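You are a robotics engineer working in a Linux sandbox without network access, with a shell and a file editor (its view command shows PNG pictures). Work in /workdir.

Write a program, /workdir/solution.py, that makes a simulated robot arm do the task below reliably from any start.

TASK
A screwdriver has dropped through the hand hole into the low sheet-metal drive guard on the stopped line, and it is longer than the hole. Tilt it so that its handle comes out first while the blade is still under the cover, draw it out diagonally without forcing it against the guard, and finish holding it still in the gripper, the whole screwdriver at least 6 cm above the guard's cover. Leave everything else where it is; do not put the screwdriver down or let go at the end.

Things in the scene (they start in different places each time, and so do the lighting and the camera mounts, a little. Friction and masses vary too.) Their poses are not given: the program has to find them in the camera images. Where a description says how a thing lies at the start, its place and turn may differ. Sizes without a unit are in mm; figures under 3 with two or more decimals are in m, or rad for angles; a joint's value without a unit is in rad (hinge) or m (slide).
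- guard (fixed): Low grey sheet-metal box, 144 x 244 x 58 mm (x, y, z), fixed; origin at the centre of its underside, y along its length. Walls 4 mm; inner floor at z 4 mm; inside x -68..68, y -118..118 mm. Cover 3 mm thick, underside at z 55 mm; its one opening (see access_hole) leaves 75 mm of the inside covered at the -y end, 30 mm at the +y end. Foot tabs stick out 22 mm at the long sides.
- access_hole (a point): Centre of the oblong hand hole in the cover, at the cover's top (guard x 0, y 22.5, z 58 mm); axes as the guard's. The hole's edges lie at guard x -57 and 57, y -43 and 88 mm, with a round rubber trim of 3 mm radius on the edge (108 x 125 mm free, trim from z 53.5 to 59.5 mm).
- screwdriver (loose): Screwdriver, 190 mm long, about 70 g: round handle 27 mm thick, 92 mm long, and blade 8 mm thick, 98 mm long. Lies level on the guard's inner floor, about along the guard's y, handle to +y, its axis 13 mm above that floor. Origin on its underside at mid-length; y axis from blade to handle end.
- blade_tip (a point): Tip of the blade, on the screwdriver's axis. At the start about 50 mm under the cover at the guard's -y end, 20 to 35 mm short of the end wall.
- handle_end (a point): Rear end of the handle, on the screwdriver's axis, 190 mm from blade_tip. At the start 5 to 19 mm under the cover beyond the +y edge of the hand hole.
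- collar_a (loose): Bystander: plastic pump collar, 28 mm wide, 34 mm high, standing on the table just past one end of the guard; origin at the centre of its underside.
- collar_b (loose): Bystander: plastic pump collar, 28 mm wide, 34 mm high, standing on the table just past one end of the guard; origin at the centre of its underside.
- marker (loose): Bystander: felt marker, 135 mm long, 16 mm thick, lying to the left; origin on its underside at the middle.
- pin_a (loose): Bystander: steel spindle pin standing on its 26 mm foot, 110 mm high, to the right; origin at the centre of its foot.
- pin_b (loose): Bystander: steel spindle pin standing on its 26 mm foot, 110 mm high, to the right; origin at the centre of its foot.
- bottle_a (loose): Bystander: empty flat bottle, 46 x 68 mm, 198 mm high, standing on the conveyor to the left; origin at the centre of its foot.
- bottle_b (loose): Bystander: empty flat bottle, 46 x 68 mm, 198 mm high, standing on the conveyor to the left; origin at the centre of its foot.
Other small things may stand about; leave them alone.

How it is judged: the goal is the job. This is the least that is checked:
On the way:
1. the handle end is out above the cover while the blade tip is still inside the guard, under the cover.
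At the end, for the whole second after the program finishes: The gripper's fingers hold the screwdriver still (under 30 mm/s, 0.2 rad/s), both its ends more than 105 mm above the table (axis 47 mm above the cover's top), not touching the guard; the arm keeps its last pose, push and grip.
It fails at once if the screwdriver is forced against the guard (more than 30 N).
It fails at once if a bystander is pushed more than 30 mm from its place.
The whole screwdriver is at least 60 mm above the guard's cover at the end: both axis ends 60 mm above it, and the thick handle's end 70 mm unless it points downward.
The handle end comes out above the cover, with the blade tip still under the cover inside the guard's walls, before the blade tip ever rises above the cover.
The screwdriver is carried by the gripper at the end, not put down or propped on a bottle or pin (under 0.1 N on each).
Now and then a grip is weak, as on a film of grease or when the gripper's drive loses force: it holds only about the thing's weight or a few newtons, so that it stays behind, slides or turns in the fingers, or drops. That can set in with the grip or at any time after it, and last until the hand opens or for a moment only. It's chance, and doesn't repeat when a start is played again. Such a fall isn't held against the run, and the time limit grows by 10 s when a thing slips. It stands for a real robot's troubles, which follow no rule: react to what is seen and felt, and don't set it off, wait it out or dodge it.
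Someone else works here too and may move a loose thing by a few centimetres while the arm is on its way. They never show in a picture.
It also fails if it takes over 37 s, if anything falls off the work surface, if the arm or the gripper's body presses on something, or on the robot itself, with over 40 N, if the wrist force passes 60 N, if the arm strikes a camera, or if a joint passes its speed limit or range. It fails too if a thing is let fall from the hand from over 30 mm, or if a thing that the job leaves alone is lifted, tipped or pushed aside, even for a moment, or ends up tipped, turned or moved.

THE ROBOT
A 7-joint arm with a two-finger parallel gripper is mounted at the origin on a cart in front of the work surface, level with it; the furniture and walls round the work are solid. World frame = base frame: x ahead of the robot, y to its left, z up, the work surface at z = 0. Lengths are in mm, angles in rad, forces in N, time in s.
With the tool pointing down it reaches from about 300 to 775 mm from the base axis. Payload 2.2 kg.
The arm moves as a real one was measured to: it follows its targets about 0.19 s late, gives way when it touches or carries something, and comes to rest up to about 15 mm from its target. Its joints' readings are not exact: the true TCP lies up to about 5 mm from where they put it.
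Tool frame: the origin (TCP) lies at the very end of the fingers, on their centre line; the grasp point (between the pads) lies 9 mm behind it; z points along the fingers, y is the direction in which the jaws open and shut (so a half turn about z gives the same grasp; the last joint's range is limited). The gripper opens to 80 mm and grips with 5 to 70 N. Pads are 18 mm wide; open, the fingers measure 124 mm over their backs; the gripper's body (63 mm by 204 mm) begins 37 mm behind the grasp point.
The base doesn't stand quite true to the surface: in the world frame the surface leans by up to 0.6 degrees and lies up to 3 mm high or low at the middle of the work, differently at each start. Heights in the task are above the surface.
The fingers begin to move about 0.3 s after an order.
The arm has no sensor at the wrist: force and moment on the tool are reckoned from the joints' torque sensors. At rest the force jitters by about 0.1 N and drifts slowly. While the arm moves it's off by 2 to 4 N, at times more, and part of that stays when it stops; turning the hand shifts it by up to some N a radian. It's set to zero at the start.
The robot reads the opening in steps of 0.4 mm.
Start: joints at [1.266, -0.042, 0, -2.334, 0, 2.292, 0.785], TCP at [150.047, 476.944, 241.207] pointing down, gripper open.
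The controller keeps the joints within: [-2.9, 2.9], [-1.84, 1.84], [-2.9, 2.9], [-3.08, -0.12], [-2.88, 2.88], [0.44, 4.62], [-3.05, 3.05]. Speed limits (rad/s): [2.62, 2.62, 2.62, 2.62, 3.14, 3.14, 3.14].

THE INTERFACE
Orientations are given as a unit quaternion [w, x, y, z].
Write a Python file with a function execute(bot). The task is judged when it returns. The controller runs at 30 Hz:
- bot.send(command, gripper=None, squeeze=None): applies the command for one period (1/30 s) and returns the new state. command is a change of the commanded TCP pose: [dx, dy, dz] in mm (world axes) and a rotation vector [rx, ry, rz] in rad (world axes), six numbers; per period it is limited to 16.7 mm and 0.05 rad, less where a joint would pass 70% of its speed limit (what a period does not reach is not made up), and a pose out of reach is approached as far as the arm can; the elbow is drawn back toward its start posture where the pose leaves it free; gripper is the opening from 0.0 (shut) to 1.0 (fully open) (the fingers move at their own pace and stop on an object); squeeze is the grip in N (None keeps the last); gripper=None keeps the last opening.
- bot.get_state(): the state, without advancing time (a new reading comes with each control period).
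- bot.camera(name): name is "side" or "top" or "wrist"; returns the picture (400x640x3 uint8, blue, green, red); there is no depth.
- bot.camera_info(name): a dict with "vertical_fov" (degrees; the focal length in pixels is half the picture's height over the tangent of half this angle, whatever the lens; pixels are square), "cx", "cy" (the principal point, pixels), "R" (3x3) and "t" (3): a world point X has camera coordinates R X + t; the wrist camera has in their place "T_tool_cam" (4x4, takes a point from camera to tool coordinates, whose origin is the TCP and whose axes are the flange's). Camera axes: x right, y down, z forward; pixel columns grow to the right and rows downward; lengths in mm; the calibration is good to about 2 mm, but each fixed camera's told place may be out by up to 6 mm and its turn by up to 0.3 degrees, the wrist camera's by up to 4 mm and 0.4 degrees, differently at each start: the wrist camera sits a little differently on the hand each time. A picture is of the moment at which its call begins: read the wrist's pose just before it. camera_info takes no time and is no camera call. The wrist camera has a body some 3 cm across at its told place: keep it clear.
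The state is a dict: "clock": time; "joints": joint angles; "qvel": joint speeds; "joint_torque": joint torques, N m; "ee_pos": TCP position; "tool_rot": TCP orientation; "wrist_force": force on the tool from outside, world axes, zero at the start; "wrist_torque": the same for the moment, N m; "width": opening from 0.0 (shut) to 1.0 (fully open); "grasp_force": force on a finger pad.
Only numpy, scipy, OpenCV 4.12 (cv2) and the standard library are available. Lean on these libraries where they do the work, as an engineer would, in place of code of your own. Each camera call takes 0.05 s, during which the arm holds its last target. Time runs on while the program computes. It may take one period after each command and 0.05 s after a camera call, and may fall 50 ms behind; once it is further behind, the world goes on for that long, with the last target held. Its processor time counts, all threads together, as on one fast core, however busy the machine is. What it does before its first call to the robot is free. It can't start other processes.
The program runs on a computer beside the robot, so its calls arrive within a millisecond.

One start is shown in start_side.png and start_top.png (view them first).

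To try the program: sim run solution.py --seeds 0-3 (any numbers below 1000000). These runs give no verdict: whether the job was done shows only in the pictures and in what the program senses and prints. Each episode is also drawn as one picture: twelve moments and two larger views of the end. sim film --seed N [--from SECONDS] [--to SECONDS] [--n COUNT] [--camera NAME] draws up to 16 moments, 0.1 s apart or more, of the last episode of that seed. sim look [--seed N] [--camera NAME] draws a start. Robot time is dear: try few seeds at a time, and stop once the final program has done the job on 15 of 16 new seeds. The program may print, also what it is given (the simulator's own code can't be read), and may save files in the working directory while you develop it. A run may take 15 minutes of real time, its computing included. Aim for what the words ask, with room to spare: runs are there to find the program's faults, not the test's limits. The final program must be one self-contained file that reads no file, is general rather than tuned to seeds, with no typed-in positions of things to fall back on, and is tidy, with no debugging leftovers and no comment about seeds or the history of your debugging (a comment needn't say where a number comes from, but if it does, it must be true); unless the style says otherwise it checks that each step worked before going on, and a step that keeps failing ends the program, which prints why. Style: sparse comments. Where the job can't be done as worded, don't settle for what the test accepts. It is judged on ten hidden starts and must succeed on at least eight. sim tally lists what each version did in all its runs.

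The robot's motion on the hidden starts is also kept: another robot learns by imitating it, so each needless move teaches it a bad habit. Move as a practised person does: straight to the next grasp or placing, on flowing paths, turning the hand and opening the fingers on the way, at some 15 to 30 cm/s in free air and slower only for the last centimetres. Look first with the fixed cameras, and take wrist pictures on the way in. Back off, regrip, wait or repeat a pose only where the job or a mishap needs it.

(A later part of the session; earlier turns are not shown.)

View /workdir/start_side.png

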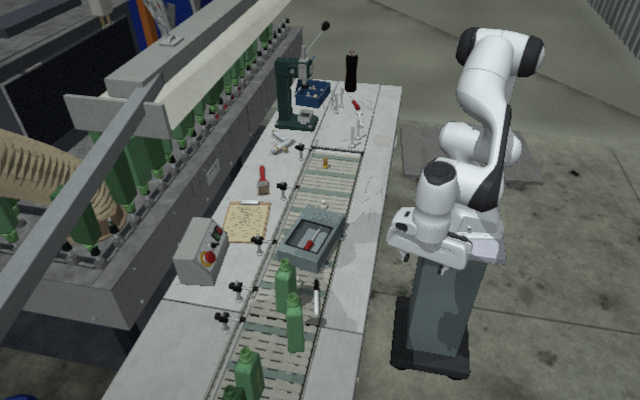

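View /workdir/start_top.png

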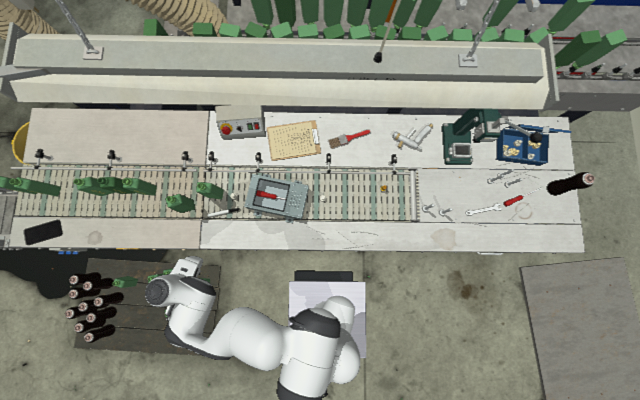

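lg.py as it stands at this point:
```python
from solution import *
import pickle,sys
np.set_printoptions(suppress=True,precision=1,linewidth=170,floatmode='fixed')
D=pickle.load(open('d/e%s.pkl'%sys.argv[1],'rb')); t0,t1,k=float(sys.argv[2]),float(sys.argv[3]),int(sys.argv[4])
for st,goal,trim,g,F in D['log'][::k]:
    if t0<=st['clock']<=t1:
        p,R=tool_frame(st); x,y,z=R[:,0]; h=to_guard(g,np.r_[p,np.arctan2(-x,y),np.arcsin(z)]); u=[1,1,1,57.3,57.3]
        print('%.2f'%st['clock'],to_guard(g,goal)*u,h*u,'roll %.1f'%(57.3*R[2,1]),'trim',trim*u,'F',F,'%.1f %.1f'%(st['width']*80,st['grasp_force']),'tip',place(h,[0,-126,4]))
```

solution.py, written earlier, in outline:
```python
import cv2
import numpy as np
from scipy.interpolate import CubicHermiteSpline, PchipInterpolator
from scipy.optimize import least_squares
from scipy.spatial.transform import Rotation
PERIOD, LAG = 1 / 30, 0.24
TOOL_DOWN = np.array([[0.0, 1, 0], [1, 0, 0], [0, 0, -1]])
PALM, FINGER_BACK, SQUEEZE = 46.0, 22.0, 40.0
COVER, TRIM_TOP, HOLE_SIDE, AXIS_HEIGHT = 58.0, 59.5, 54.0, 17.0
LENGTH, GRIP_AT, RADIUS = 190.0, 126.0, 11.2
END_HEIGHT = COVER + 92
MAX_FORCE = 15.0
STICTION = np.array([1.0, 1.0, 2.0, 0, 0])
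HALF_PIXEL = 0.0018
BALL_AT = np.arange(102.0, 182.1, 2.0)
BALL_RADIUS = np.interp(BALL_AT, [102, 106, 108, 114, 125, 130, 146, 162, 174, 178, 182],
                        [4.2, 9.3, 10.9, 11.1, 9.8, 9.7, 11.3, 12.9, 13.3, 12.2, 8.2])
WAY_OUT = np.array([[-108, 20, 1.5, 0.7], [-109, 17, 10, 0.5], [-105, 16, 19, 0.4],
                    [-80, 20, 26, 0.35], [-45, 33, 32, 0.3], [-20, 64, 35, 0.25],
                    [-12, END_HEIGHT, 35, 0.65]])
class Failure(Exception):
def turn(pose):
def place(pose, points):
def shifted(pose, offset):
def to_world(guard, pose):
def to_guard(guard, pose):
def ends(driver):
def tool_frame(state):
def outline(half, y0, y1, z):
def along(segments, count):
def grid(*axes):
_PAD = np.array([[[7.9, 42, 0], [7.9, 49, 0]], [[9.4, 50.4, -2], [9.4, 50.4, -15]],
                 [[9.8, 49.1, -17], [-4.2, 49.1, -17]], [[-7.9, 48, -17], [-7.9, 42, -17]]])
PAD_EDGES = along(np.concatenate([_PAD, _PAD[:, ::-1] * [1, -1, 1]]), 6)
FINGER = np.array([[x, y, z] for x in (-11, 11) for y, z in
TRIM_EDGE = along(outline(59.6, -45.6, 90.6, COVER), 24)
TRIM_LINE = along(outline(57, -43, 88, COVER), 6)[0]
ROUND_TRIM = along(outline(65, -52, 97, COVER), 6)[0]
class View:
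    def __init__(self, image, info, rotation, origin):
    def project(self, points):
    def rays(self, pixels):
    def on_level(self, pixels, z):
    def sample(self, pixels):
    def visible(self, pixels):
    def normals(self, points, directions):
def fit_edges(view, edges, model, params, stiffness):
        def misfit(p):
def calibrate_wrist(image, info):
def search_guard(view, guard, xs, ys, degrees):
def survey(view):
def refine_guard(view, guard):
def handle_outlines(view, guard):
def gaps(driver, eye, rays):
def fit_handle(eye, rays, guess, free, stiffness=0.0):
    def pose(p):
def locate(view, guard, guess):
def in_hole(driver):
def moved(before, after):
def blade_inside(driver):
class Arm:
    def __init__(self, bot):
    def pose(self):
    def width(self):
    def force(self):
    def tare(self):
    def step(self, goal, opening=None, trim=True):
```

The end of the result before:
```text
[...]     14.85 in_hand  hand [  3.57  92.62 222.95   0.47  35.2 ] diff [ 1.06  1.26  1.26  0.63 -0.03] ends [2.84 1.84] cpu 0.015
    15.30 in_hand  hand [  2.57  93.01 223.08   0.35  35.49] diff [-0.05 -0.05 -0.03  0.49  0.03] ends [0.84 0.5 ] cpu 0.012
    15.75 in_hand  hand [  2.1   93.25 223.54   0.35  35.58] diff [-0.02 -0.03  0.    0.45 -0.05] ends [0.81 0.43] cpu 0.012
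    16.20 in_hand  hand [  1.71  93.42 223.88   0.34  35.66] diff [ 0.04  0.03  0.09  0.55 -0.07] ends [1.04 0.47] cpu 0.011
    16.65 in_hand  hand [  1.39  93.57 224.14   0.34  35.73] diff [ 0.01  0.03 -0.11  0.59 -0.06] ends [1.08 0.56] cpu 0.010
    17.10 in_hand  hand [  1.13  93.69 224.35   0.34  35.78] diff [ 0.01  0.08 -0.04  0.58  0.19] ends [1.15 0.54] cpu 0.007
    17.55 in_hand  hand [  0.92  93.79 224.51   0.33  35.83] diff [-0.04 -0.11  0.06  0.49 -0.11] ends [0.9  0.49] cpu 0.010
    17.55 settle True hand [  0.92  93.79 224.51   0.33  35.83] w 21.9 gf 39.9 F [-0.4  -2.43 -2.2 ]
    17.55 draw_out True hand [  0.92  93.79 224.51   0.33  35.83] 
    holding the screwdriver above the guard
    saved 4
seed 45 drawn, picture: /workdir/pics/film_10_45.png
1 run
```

```bash
cd /workdir; python3 lg.py 4 3.9 9.5 3 | cut -c1-150; python3 lg.py 3 3.9 7.5 3
```

```text
3.98 [29.7 38.6 29.2  0.4 -0.0] [29.5 37.5 40.1  0.4 -0.0] roll -0.5 trim [ 5.4 -0.4  0.7  0.2  0.4] F [-0.4  0.8  0.7] 0.4 0.0 tip [ 30.3 -88.5  44.2
4.08 [29.7 38.8 28.2  0.5  0.0] [29.7 37.8 35.3  0.4 -0.0] roll -0.6 trim [ 5.3 -0.3  0.3  0.2  0.4] F [-0.9 -1.0  0.5] 0.4 0.0 tip [ 30.7 -88.2  39.3
4.18 [29.7 38.8 27.0  0.5  0.0] [30.0 38.1 31.7  0.4  0.0] roll -0.6 trim [ 5.3 -0.3  0.2  0.2  0.4] F [-0.3  1.5  0.4] 0.4 0.0 tip [ 31.0 -87.9  35.7
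4.28 [29.7 38.8 25.2  0.5  0.0] [30.3 38.3 29.6  0.4  0.1] roll -0.6 trim [ 5.3 -0.3  0.2  0.2  0.4] F [-2.5 -0.0 -0.6] 0.4 0.0 tip [ 31.3 -87.7  33.4
4.38 [29.7 38.8 24.2  0.5  0.0] [30.7 38.5 28.2  0.4  0.2] roll -0.6 trim [ 5.3 -0.3  0.2  0.2  0.4] F [-2.5 -1.0  0.4] 0.4 0.0 tip [ 31.5 -87.5  31.9
4.48 [28.5 38.7 23.9  0.5 -0.0] [30.9 38.6 27.1  0.3  0.3] roll -0.6 trim [ 5.3 -0.3  0.2  0.2  0.4] F [-0.6 -0.4  0.3] 0.4 0.1 tip [ 31.5 -87.4  30.5
4.58 [25.2 38.7 23.7  0.5 -0.0] [31.5 38.6 27.0  0.2  0.4] roll -0.4 trim [ 5.3 -0.3  0.2  0.2  0.4] F [-0.8  0.3  2.2] 0.4 0.9 tip [ 32.0 -87.5  30.2
4.68 [20.4 38.7 23.7  0.5 -0.0] [31.7 38.5 26.9  0.2  0.5] roll -0.3 trim [ 5.3 -0.3  0.2  0.2  0.4] F [-1.2  0.2  4.2] 0.4 2.0 tip [ 32.1 -87.5  29.9
4.78 [14.8 38.6 23.7  0.5 -0.0] [31.8 38.5 26.8  0.1  0.6] roll -0.2 trim [ 5.3 -0.3  0.2  0.2  0.4] F [-2.8 -0.1  7.0] 0.4 3.8 tip [ 32.0 -87.5  29.6
4.88 [ 8.8 38.6 23.8  0.5 -0.0] [30.7 38.5 26.8  0.0  0.6] roll -0.0 trim [ 5.3 -0.3  0.2  0.2  0.4] F [-1.5  0.5  7.5] 0.4 3.8 tip [ 30.8 -87.5  29.4
4.98 [ 3.2 38.5 23.9  0.5 -0.0] [28.0 38.6 26.9  0.1  0.6] roll 0.2 trim [ 5.3 -0.3  0.2  0.2  0.4] F [1.2 1.5 6.0] 0.4 3.6 tip [ 28.1 -87.5  29.5]
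5.08 [-1.6 38.5 24.1  0.5 -0.0] [23.6 38.4 27.0  0.1  0.6] roll 0.3 trim [ 5.3 -0.3  0.2  0.2  0.4] F [1.9 1.8 6.8] 0.4 3.4 tip [ 23.9 -87.6  29.7]
5.18 [-4.9 38.5 24.2  0.5 -0.0] [17.9 38.3 27.0  0.2  0.6] roll 0.2 trim [ 5.3 -0.3  0.2  0.2  0.4] F [-0.1  3.1  8.0] 0.4 3.2 tip [ 18.3 -87.7  29.6]
5.28 [-6.1 38.5 24.2  0.5 -0.0] [12.9 38.3 27.2  0.3  0.6] roll 0.2 trim [ 5.3 -0.3  0.2  0.2  0.4] F [1.7 1.0 6.1] 0.4 3.1 tip [ 13.6 -87.8  29.8]
5.38 [-6.1 38.5 24.2  0.5 -0.0] [ 8.5 38.2 26.9  0.4  0.6] roll 0.1 trim [ 5.3 -0.3  0.2  0.2  0.4] F [-1.2  1.2  4.5] 0.4 2.7 tip [  9.4 -87.8  29.5]
5.48 [-6.1 38.5 24.2  0.5 -0.0] [ 5.4 37.9 26.4  0.6  0.7] roll -0.1 trim [ 5.3 -0.3  0.2  0.2  0.4] F [-0.3 -0.1  4.8] 0.4 3.1 tip [  6.6 -88.1  29.0
5.58 [-5.4 38.4 26.3  0.5  0.0] [ 5.0 37.7 26.5  0.7  0.6] roll -0.0 trim [ 4.4 -0.4  0.0  0.1  0.4] F [1.1 1.9 4.3] 0.4 2.4 tip [  6.6 -88.3  29.1]
5.68 [-2.4 38.3 35.6  0.5  0.2] [ 5.2 37.3 26.7  0.9  0.6] roll -0.0 trim [ 1.7 -0.9 -0.5  0.1  0.2] F [1.5 2.3 1.9] 0.4 0.5 tip [  7.2 -88.7  29.4]
5.78 [ 1.4 38.1 49.3  0.6  0.4] [ 5.8 36.7 27.6  1.0  0.5] roll 0.1 trim [-0.6 -1.2 -0.8 -0.0  0.1] F [-1.3  0.6 -1.3] 0.4 0.0 tip [  7.9 -89.3  30.6]
5.88 [ 4.4 37.9 64.2  0.6  0.6] [ 8.1 37.1 32.1  1.0  0.3] roll 0.4 trim [-2.3 -1.5 -0.9 -0.1  0.0] F [ 0.1  0.0 -1.9] 0.4 0.0 tip [ 10.3 -88.9  35.3]
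5.98 [ 5.5 37.7 77.2  0.6  0.6] [10.3 37.9 41.5  1.0  0.4] roll 0.4 trim [-3.9 -1.8 -0.9 -0.2  0.0] F [-1.9  0.5 -2.4] 0.4 0.0 tip [ 12.6 -88.1  44.6]
6.08 [ 8.5 36.2 88.6  0.5  0.6] [12.8 38.1 55.2  1.0  0.5] roll 0.5 trim [-5.3 -2.2 -0.8 -0.3  0.0] F [-0.5 -0.5 -2.4] 0.4 0.0 tip [ 14.9 -87.9  58.0]
6.18 [13.0 33.7 98.1  0.3  0.4] [14.8 37.3 70.1  0.9  0.6] roll 0.6 trim [-6.7 -2.6 -0.7 -0.4  0.0] F [-1.5  0.7 -3.5] 0.4 0.0 tip [ 16.7 -88.8  72.8]
6.28 [ 17.7  31.1 105.1   0.2   0.2] [16.3 35.2 83.9  0.7  0.6] roll 0.7 trim [-8.1 -2.8 -0.6 -0.4  0.0] F [-0.3 -0.6 -2.9] 1.4 0.0 tip [ 17.9 -90.9  
6.38 [ 21.0  29.1 109.2   0.0   0.0] [17.4 32.5 95.0  0.5  0.5] roll 0.8 trim [-9.2 -2.9 -0.6 -0.4  0.0] F [ 0.8  0.7 -3.4] 9.5 0.0 tip [ 18.4 -93.5  
6.53 [ 21.7  29.1 110.1   0.0  -0.0] [ 18.3  29.9 105.5   0.1   0.4] roll 1.0 trim [-10.0  -2.7  -0.7  -0.4  -0.0] F [0.0 0.0 0.0] 24.3 0.0 tip [ 18.6
6.63 [ 16.9  28.0 105.4   0.9  -0.0] [ 18.6  28.7 108.0   0.1   0.3] roll 1.1 trim [-9.8 -2.3 -0.5 -0.4 -0.1] F [-2.3  0.4  0.6] 34.2 0.0 tip [ 18.7 -
6.73 [10.9 26.9 96.2  1.9 -0.0] [ 16.5  28.3 106.7   0.1   0.2] roll 0.9 trim [-9.2 -1.9 -0.1 -0.5 -0.1] F [-0.4  1.4  1.5] 40.9 0.0 tip [ 16.8 -97.8 
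6.88 [ 8.8 26.7 84.5  2.4  0.0] [ 6.9 28.0 99.6  0.5  0.2] roll -0.0 trim [-8.3 -1.5  0.3 -0.5 -0.2] F [0.0 0.0 0.0] 39.9 0.0 tip [  7.9 -98.0 103.2]
6.98 [ 8.3 26.6 73.5  2.5  0.0] [ 2.3 27.7 93.2  0.7  0.1] roll -0.2 trim [-6.7 -1.1  0.6 -0.3 -0.2] F [-1.6 -1.8 -1.5] 39.5 0.0 tip [  3.9 -98.3  96.
7.08 [ 8.4 26.6 63.6  2.5  0.0] [ 0.7 27.5 86.0  1.0 -0.0] roll -0.2 trim [-5.1 -0.8  0.6 -0.0 -0.2] F [-0.4 -0.5 -1.6] 39.5 0.0 tip [  3.0 -98.5  90.
7.18 [ 8.8 26.7 54.9  2.5  0.0] [ 0.3 27.4 77.3  1.4 -0.2] roll -0.1 trim [-3.5 -0.5  0.7  0.2 -0.2] F [-1.8 -1.2 -0.0] 39.5 0.0 tip [  3.5 -98.6  81.
7.28 [ 9.2 26.8 47.6  2.5  0.0] [-0.3 27.4 67.6  1.8 -0.3] roll -0.1 trim [-1.8 -0.3  0.7  0.4 -0.2] F [-2.8 -1.0 -0.4] 39.5 0.0 tip [  3.7 -98.5  72.
7.43 [ 9.0 25.8 41.5  2.3 -0.0] [ 1.2 26.4 55.0  2.1 -0.4] roll -0.3 trim [-0.0  0.0  0.7  0.5 -0.1] F [-3.4 -2.0 -0.0] 39.5 0.0 tip [  5.8 -99.5  60.
7.53 [ 9.0 25.9 35.3  2.3 -0.0] [ 3.2 26.1 48.9  2.3 -0.5] roll -0.4 trim [1.5 0.3 0.6 0.6 0.0] F [-1.5 -0.7 -3.1] 39.5 0.0 tip [  8.2 -99.8  53.9]
7.63 [ 9.1 26.1 29.3  2.3 -0.0] [ 5.5 25.9 43.7  2.4 -0.5] roll -0.4 trim [2.7 0.5 0.4 0.6 0.1] F [-3.3 -0.8 -0.9] 39.5 0.0 tip [  10.9 -100.0   48.8]
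7.73 [ 9.1 26.3 23.9  2.3 -0.0] [ 7.5 25.9 38.4  2.5 -0.5] roll -0.4 trim [3.3 0.7 0.3 0.5 0.2] F [-3.4 -1.0 -1.7] 39.5 0.0 tip [  13.1 -100.0   43.4]
7.83 [ 9.2 26.5 19.3  2.3 -0.0] [ 8.8 26.2 32.7  2.6 -0.4] roll -0.4 trim [3.5 0.7 0.2 0.5 0.3] F [-3.1 -1.2 -0.4] 39.5 0.0 tip [ 14.5 -99.7  37.6]
7.93 [ 9.2 26.7 15.9  2.3 -0.0] [ 9.5 26.5 27.1  2.6 -0.3] roll -0.5 trim [3.5 0.7 0.1 0.4 0.4] F [-3.2 -1.0 -2.1] 39.5 0.0 tip [ 15.3 -99.3  31.9]
8.03 [ 9.2 26.8 13.9  2.3 -0.0] [ 9.9 26.8 22.1  2.6 -0.3] roll -0.5 trim [ 3.4  0.5 -0.1  0.3  0.5] F [-3.6 -1.0 -0.1] 39.5 7.2 tip [ 15.5 -99.1  26.
8.13 [ 9.3 26.8 18.1  2.3 -0.0] [ 9.1 26.8 20.8  2.5 -0.2] roll -0.6 trim [ 3.3  0.4 -0.5  0.2  0.6] F [-6.3 -0.9  5.6] 39.5 1.8 tip [ 14.7 -99.0  25.
8.23 [ 9.4 26.8 28.9  2.4 -0.1] [ 9.0 26.8 20.5  2.5 -0.1] roll -0.6 trim [ 3.4  0.4 -1.5  0.2  0.6] F [-2.6  0.1  0.2] 39.5 1.3 tip [ 14.4 -99.1  24.
8.33 [ 9.6 26.8 43.6  2.5 -0.2] [ 9.3 26.8 20.9  2.5 -0.1] roll -0.6 trim [ 3.4  0.4 -2.0  0.2  0.6] F [-3.2 -0.6 -1.5] 39.5 2.0 tip [ 14.7 -99.1  25.
8.43 [ 9.8 26.8 59.2  2.5 -0.2] [ 9.5 26.9 22.5  2.5 -0.1] roll -0.6 trim [ 3.4  0.4 -2.2  0.1  0.6] F [-4.5 -2.0 -4.5] 39.5 1.2 tip [ 14.9 -99.0  26.
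8.53 [ 9.9 26.8 73.0  2.6 -0.3] [13.2 26.9 31.1  2.5 -0.0] roll -0.2 trim [ 3.2  0.4 -2.1  0.1  0.6] F [-5.1 -3.1 -4.1] 39.5 0.0 tip [ 18.6 -98.9  35.
8.63 [ 9.9 26.8 85.0  2.3 -0.2] [18.3 27.3 46.5  2.5  0.1] roll 0.2 trim [ 2.4  0.1 -1.8  0.1  0.6] F [-0.8 -2.4 -4.2] 39.5 0.0 tip [ 23.7 -98.6  50.3
8.73 [ 9.8 26.8 95.2  1.7 -0.2] [21.7 27.8 63.5  2.5  0.3] roll 0.5 trim [ 0.8 -0.4 -1.6  0.1  0.5] F [-2.0 -2.0 -5.2] 39.5 0.0 tip [ 27.1 -98.1  66.9
8.83 [  9.8  26.9 103.1   0.9  -0.1] [23.8 27.9 79.0  2.4  0.4] roll 0.7 trim [-1.4 -1.2 -1.4  0.1  0.4] F [-3.6 -0.4 -4.4] 39.5 0.0 tip [ 29.1 -98.0 
8.93 [  9.7  26.9 108.2   0.3  -0.0] [23.4 27.6 91.2  2.0  0.5] roll 0.8 trim [-4.2 -2.1 -1.3  0.2  0.3] F [-1.5 -1.1 -4.1] 41.6 0.0 tip [ 27.9 -98.3 
9.03 [  9.7  26.9 110.0   0.0   0.0] [20.9 27.4 99.6  1.4  0.6] roll 0.9 trim [-6.9 -3.0 -1.3  0.1  0.1] F [-2.3 -0.9 -2.8] 42.0 0.0 tip [ 24.1 -98.6 
9.18 [  9.8  27.6 107.1   0.7   0.0] [ 16.0  28.6 105.5   1.0   0.5] roll 1.0 trim [-8.9 -3.7 -1.0  0.0 -0.0] F [2.0 0.9 2.0] 42.0 0.0 tip [ 18.1 -97.
9.28 [ 9.4 27.0 99.5  1.8  0.0] [ 12.0  28.7 105.4   1.0   0.4] roll 0.8 trim [-10.0  -4.1  -0.3  -0.1  -0.2] F [2.8 0.9 2.0] 42.0 0.0 tip [ 14.3 -97.
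9.38 [ 9.2 26.7 88.5  2.4  0.0] [  6.8  28.3 102.2   1.2   0.3] roll 0.2 trim [-10.1  -4.3   0.4  -0.3  -0.2] F [ 2.4 -1.2  4.7] 42.0 0.0 tip [  9.4 -
3.95 [-3.1 32.4 19.7 19.9 -0.0] [-2.6 31.6 34.1 20.2 -0.1] roll -0.4 trim [ 4.4 -0.7  1.0  0.2  0.5] F [ 0.5 -0.9 -1.7] 39.5 0.0 tip [ 40.9 -86.7  38.4]
4.05 [-3.2 32.8 16.1 19.9 -0.0] [-2.4 31.6 28.5 20.1 -0.1] roll -0.4 trim [ 4.3 -0.8  0.8  0.2  0.6] F [-1.5 -2.2 -1.4] 39.5 0.0 tip [ 40.9 -86.7  32.7]
4.15 [-3.3 33.1 13.9 19.8 -0.0] [-2.5 31.9 23.4 20.1 -0.0] roll -0.5 trim [ 4.3 -0.7  0.5  0.2  0.6] F [ 1.2  0.4 -1.9] 39.5 0.0 tip [ 40.9 -86.5  27.5]
4.25 [-3.3 33.1 13.5 19.8  0.0] [-2.5 32.2 19.2 20.1  0.0] roll -0.5 trim [ 4.2 -0.5  0.1  0.1  0.6] F [-0.6 -0.7 -2.0] 39.5 0.0 tip [ 40.8 -86.1  23.2]
4.35 [-3.3 33.1 13.5 19.8  0.0] [-2.5 32.6 16.3 20.1  0.1] roll -0.6 trim [ 4.2 -0.5  0.1  0.1  0.6] F [-0.1 -1.9 -1.0] 39.5 0.0 tip [ 40.8 -85.8  20.2]
4.45 [-3.3 33.1 13.5 19.8  0.0] [-2.2 32.9 15.1 20.0  0.1] roll -0.5 trim [ 4.2 -0.5  0.1  0.1  0.6] F [-1.5 -2.3  0.8] 39.5 0.0 tip [ 40.9 -85.5  18.8]
4.55 [-3.3 33.1 13.5 19.8  0.0] [-1.9 33.2 15.2 20.0  0.3] roll -0.5 trim [ 4.2 -0.5  0.1  0.1  0.6] F [-1.4 -1.5 -0.5] 38.1 0.0 tip [ 41.1 -85.2  18.7]
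4.65 [-3.3 33.1 13.5 19.8  0.0] [-1.8 33.5 15.2 19.9  0.4] roll -0.5 trim [ 4.2 -0.5  0.1  0.1  0.6] F [-1.0 -1.9 -1.4] 30.3 0.0 tip [ 41.2 -85.0  18.4]
4.75 [-3.3 33.1 13.5 19.8  0.0] [-1.8 33.6 15.2 19.9  0.5] roll -0.5 trim [ 4.2 -0.5  0.1  0.1  0.6] F [-0.3 -1.5 -1.6] 22.2 40.0 tip [ 41.1 -84.9  18.2]
4.85 [-3.2 32.9 13.7 19.1  0.0] [-1.7 33.7 15.2 19.8  0.5] roll -0.5 trim [ 4.2 -0.5  0.1  0.1  0.6] F [-0.0 -1.0 -1.4] 22.2 40.0 tip [ 41.1 -84.8  18.0]
4.95 [-3.1 32.2 14.2 17.4  0.1] [-1.5 33.7 15.2 19.8  0.6] roll -0.5 trim [ 4.2 -0.5  0.1  0.1  0.6] F [ 0.8 -0.4 -1.4] 22.2 40.0 tip [ 41.1 -84.9  17.8]
5.05 [-2.7 30.9 15.0 14.8  0.2] [-1.0 32.9 15.2 19.0  0.6] roll -0.5 trim [ 4.2 -0.5  0.1  0.1  0.6] F [ 1.5 -0.2 -1.2] 22.2 40.0 tip [ 40.1 -86.3  17.8]
5.15 [-2.3 29.1 16.0 11.7  0.3] [-0.3 31.4 15.2 17.4  0.6] roll -0.5 trim [ 3.8 -0.3 -0.1  0.2  0.5] F [ 1.2 -0.5 -0.8] 22.2 40.0 tip [ 37.4 -88.9  17.8]
5.25 [-1.7 26.7 17.2  8.5  0.5] [ 0.4 30.1 15.2 15.1  0.6] roll -0.5 trim [ 3.4  0.1 -0.3  0.2  0.4] F [ 0.8 -1.1 -2.8] 22.2 40.0 tip [ 33.2 -91.6  17.9]
5.35 [-1.1 24.0 18.3  5.4  0.7] [ 1.0 28.9 15.2 12.4  0.6] roll -0.5 trim [ 2.9  0.5 -0.3  0.3  0.3] F [ 1.3  0.8 -3.6] 22.2 40.0 tip [ 28.1 -94.2  18.0]
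5.45 [-0.6 21.3 19.5  2.7  0.9] [ 1.8 27.3 15.3  9.6  0.5] roll -0.5 trim [ 2.3  0.8 -0.2  0.3  0.3] F [ 0.9  0.4 -2.8] 22.2 40.0 tip [ 22.8 -97.0  18.2]
5.55 [-0.2 19.2 20.5  0.8  1.2] [ 2.8 25.4 15.4  6.8  0.5] roll -0.6 trim [1.6 1.1 0.2 0.3 0.3] F [ 1.8  0.2 -3.5] 22.2 40.0 tip [ 17.8 -99.7  18.3]
5.70 [-0.0 18.0 21.4  0.0  1.5] [ 4.3 22.2 16.1  3.6  0.7] roll -0.6 trim [0.7 1.2 0.8 0.2 0.3] F [ 1.9  1.3 -5.4] 22.2 40.0 tip [  12.2 -103.6   18.7]
5.80 [ 0.0 17.6 22.7  0.0  2.1] [ 4.9 19.9 17.0  2.4  0.7] roll -0.5 trim [-0.5  1.4  1.6 -0.1  0.4] F [ 1.6  0.0 -3.8] 22.2 40.0 tip [  10.3 -106.1   19.4]
5.90 [ 0.0 17.2 25.2  0.0  3.6] [ 4.6 18.6 18.2  1.6  1.1] roll -0.5 trim [-1.8  1.7  2.4 -0.5  0.5] F [ 1.4 -1.3 -2.5] 22.2 40.0 tip [   8.2 -107.4   19.8]
6.00 [ 0.0 16.7 28.7  0.0  5.5] [ 3.3 19.4 19.9  0.5  2.0] roll -0.5 trim [-2.8  1.9  3.0 -0.8  0.5] F [ 2.1  0.3 -4.0] 22.2 40.0 tip [   4.4 -106.6   19.5]
6.10 [-0.0 16.1 32.6  0.0  7.6] [ 1.4 20.9 22.3 -0.3  3.6] roll -0.6 trim [-3.5  1.6  3.4 -0.8  0.4] F [ 1.8 -1.6 -3.6] 22.2 40.0 tip [   0.7 -105.1   18.4]
6.20 [-0.0 15.4 36.6  0.0  9.7] [-0.1 21.2 25.7 -0.7  5.6] roll -0.7 trim [-3.9  0.9  3.6 -0.7  0.4] F [ 2.2 -0.6 -4.1] 22.2 40.0 tip [  -1.7 -104.5   17.5]
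6.30 [ 0.0 14.8 40.7  0.0 11.8] [-0.7 20.0 30.0 -0.9  7.7] roll -0.9 trim [-4.2  0.1  3.8 -0.5  0.3] F [ 2.4 -0.9 -4.1] 22.2 40.0 tip [  -2.7 -105.4   17.0]
6.45 [ 0.0 14.5 45.3  0.0 14.1] [ 0.4 15.9 37.1 -0.9 10.6] roll -0.8 trim [-4.3 -0.4  3.9 -0.3  0.2] F [ 1.2  0.8 -4.2] 22.2 40.0 tip [  -1.6 -108.7   17.7]
6.55 [-0.0 14.5 50.1  0.0 16.5] [ 1.2 14.0 41.2 -0.9 12.3] roll -0.7 trim [-4.4 -0.3  3.9 -0.1  0.1] F [ 2.6 -4.0 -4.1] 22.2 40.0 tip [  -0.7 -109.9   18.2]
6.65 [-0.0 14.6 54.7  0.0 18.7] [ 1.2 14.2 45.4 -0.7 14.4] roll -0.4 trim [-4.6 -0.1  3.7  0.1  0.1] F [ 0.7 -1.3 -3.0] 22.2 40.0 tip [  -0.4 -108.9   18.0]
6.75 [-0.0 16.7 59.3  0.0 20.8] [ 1.5 14.2 49.7 -0.5 16.4] roll -0.0 trim [-4.8  0.1  3.5  0.2 -0.0] F [ 2.1 -1.4 -3.5] 22.2 40.0 tip [   0.4 -107.8   18.0]
6.85 [ 0.0 22.2 64.4  0.0 22.8] [ 1.6 14.6 53.8 -0.4 18.3] roll 0.2 trim [-5.1  0.2  3.3  0.3 -0.1] F [ 1.3 -0.8 -3.3] 22.2 40.0 tip [   0.9 -106.3   18.1]
6.95 [-0.0 29.4 70.0  0.0 24.8] [ 0.5 16.8 57.8 -0.2 20.1] roll 0.2 trim [-5.4  0.2  3.2  0.3 -0.1] F [ 2.0 -2.6 -2.9] 22.2 40.0 tip [  -0.0 -103.0   18.4]
7.05 [-0.0 36.8 75.9  0.0 26.8] [-1.4 21.4 62.4 -0.1 21.8] roll 0.1 trim [-5.5  0.1  3.2  0.4 -0.1] F [ 1.2 -3.2 -1.8] 22.2 40.0 tip [ -1.7 -97.0  19.2]
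7.15 [-0.0 46.3 83.5  0.0 28.9] [-2.9 28.4 67.8 -0.0 23.7] roll -0.0 trim [-5.3 -0.2  3.2  0.4 -0.1] F [ 1.4 -3.2 -3.4] 22.2 40.0 tip [ -2.9 -88.5  20.8]
7.25 [ 0.0 56.7 92.3  0.0 30.9] [-3.6 37.0 74.2  0.0 25.7] roll -0.2 trim [-5.0 -0.4  3.1  0.4 -0.1] F [ 0.4 -3.6 -3.5] 22.2 40.0 tip [ -3.5 -78.3  23.1]
7.35 [  0.0  66.3 102.3   0.0  32.6] [-3.4 46.6 81.8  0.1 27.9] roll -0.2 trim [-4.7 -0.7  3.1  0.4 -0.1] F [-0.6 -2.6 -3.3] 22.2 40.0 tip [ -3.3 -66.7  26.5]
7.45 [ -0.0  76.7 117.4   0.0  34.1] [-2.6 56.5 90.4  0.1 29.8] roll -0.3 trim [-4.5 -1.0  3.0  0.4 -0.1] F [ 1.2 -2.8 -4.0] 22.2 40.0 tip [ -2.5 -54.9  31.3]
```

```bash
cd /workdir; cat > idn.py <<'E'
from solution import *
import pickle
np.set_printoptions(suppress=True,precision=2,linewidth=170)
def jac(q,tcp):
    a=[0,0,0,82.5,-82.5,0,88];d=[333,0,316,0,384,0,107];al=[0,-1,1,1,-1,1,1]
    R=np.eye(3);p=np.zeros(3);J=[]
    for i in range(7):
        p=p+R[:,0]*a[i];R=R@Rotation.from_euler('XZ',[al[i]*np.pi/2,q[i]]).as_matrix();p=p+R[:,2]*d[i];J.append(np.r_[np.cross(R[:,2],tcp-p),R[:,2]*200])
    return np.array(J).T
runs=[]
for n in('q0','q1'):
    D=pickle.load(open('d/%s.pkl'%n,'rb')); runs.append([(s,q,R) for q,R,s in D['log']])
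for n in range(5):
    D=pickle.load(open('d/e%d.pkl'%n,'rb')); L=[];lead=np.zeros(5);g0=D['log'][0][1];tr=np.zeros(5)
    for st,goal,trim,g,F in D['log']:
        if n>1: lead=np.clip(lead+2*(goal-g0),-STICTION,STICTION)
        g0=goal; aim=goal+lead+tr; tr=trim; L.append((st,aim[:3],turn(aim)@TOOL_DOWN))
    runs.append(L)
data=[]
for L in runs:
    t=np.array([l[0]['clock'] for l in L]); q=np.array([l[0]['joints'] for l in L])
    J=np.array([jac(l[0]['joints'],l[0]['ee_pos']) for l in L])
    e=np.array([np.r_[l[1]-l[0]['ee_pos'],200*Rotation.from_matrix(l[2]@tool_frame(l[0])[1].T).as_rotvec()] for l in L])
    dq=np.einsum('tij,tj->ti',np.linalg.pinv(J),e)
    data.append((t,q,J,e,dq))
import sys
H=1500;W=1800; im=np.full((H,W,3),255,np.uint8)
for c,k in enumerate((1,3,6)):
  t,q,J,e,dq=data[k]; v=np.gradient(q,t,axis=0)
  for j in range(7):
    y0=100+j*210; x=c*600+t/13*600
    cv2.line(im,(c*600,y0),(c*600+590,y0),(200,200,200))
    cv2.polylines(im,[np.c_[x,y0-np.clip((dq[:,j]-.19*v[:,j])*5000,-100,100)].astype(np.int32)[t<13]],False,(0,0,255))
    cv2.polylines(im,[np.c_[x,y0-np.clip(v[:,j]*400,-100,100)].astype(np.int32)[t<13]],False,(255,0,0))
cv2.imwrite('v.png',im)
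pickle.dump(data,open('d/idn.pkl','wb'))
E
python3 idn.py
```

View /workdir/v.png

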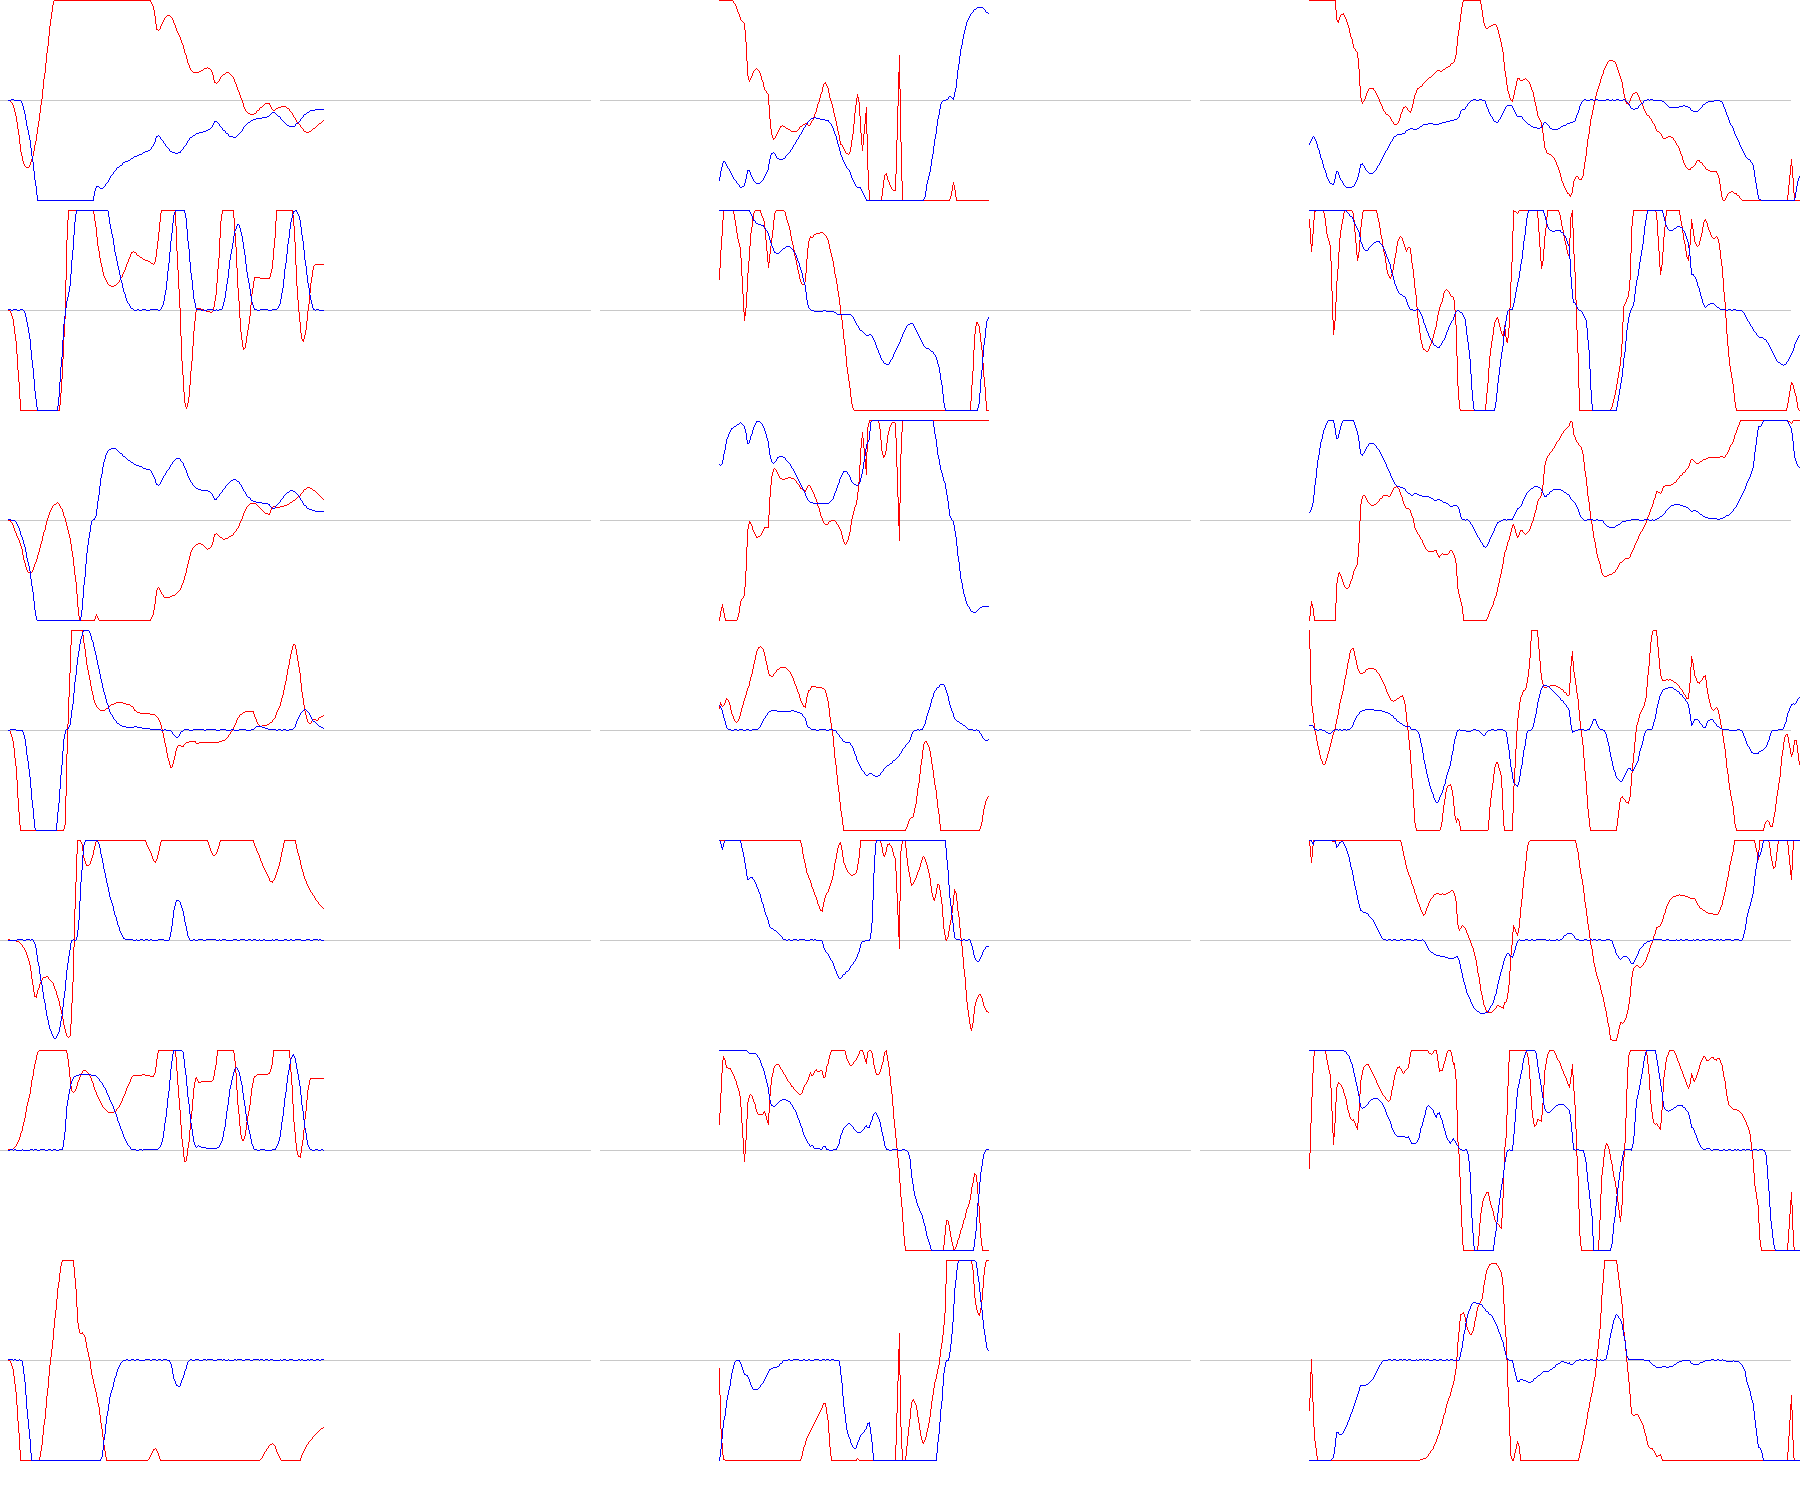

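```bash
cd /workdir; cat > idn2.py <<'E'
import numpy as np,pickle
from scipy.ndimage import gaussian_filter1d as G
from scipy.optimize import least_squares
np.set_printoptions(suppress=True,precision=4,linewidth=170)
data=pickle.load(open('d/idn.pkl','rb')); A=[];b=[]
for t,q,J,e,dq in data:
    v=np.gradient(q,t,axis=0); a=G(np.gradient(v,t,axis=0),1,axis=0)
    for i in range(3,len(t)-3):
        if abs(v[i]).max()>.7: continue
        stuck=abs(v[i])<.012
        if stuck.sum()>3: continue
        P=np.eye(6)-J[i][:,stuck]@np.linalg.pinv(J[i][:,stuck])
        A.append(P@np.c_[J[i]*np.sign(v[i]),J[i]*v[i],J[i]@a[i]]); b.append(P@e[i])
A=np.vstack(A);b=np.concatenate(b)
r=least_squares(lambda x:A@x-b,np.zeros(15),loss='soft_l1',x_scale='jac'); print(r.x[:7],r.x[7:],np.median(abs(r.fun)),r.fun.std())
E
python3 idn2.py
```

```text
[0.003  0.0115 0.0047 0.0063 0.0142 0.0123 0.015 ] [0.181  0.2207 0.1802 0.225  0.2143 0.2265 0.2131 0.0175] 0.7921349639641733 2.3665758766334344
```

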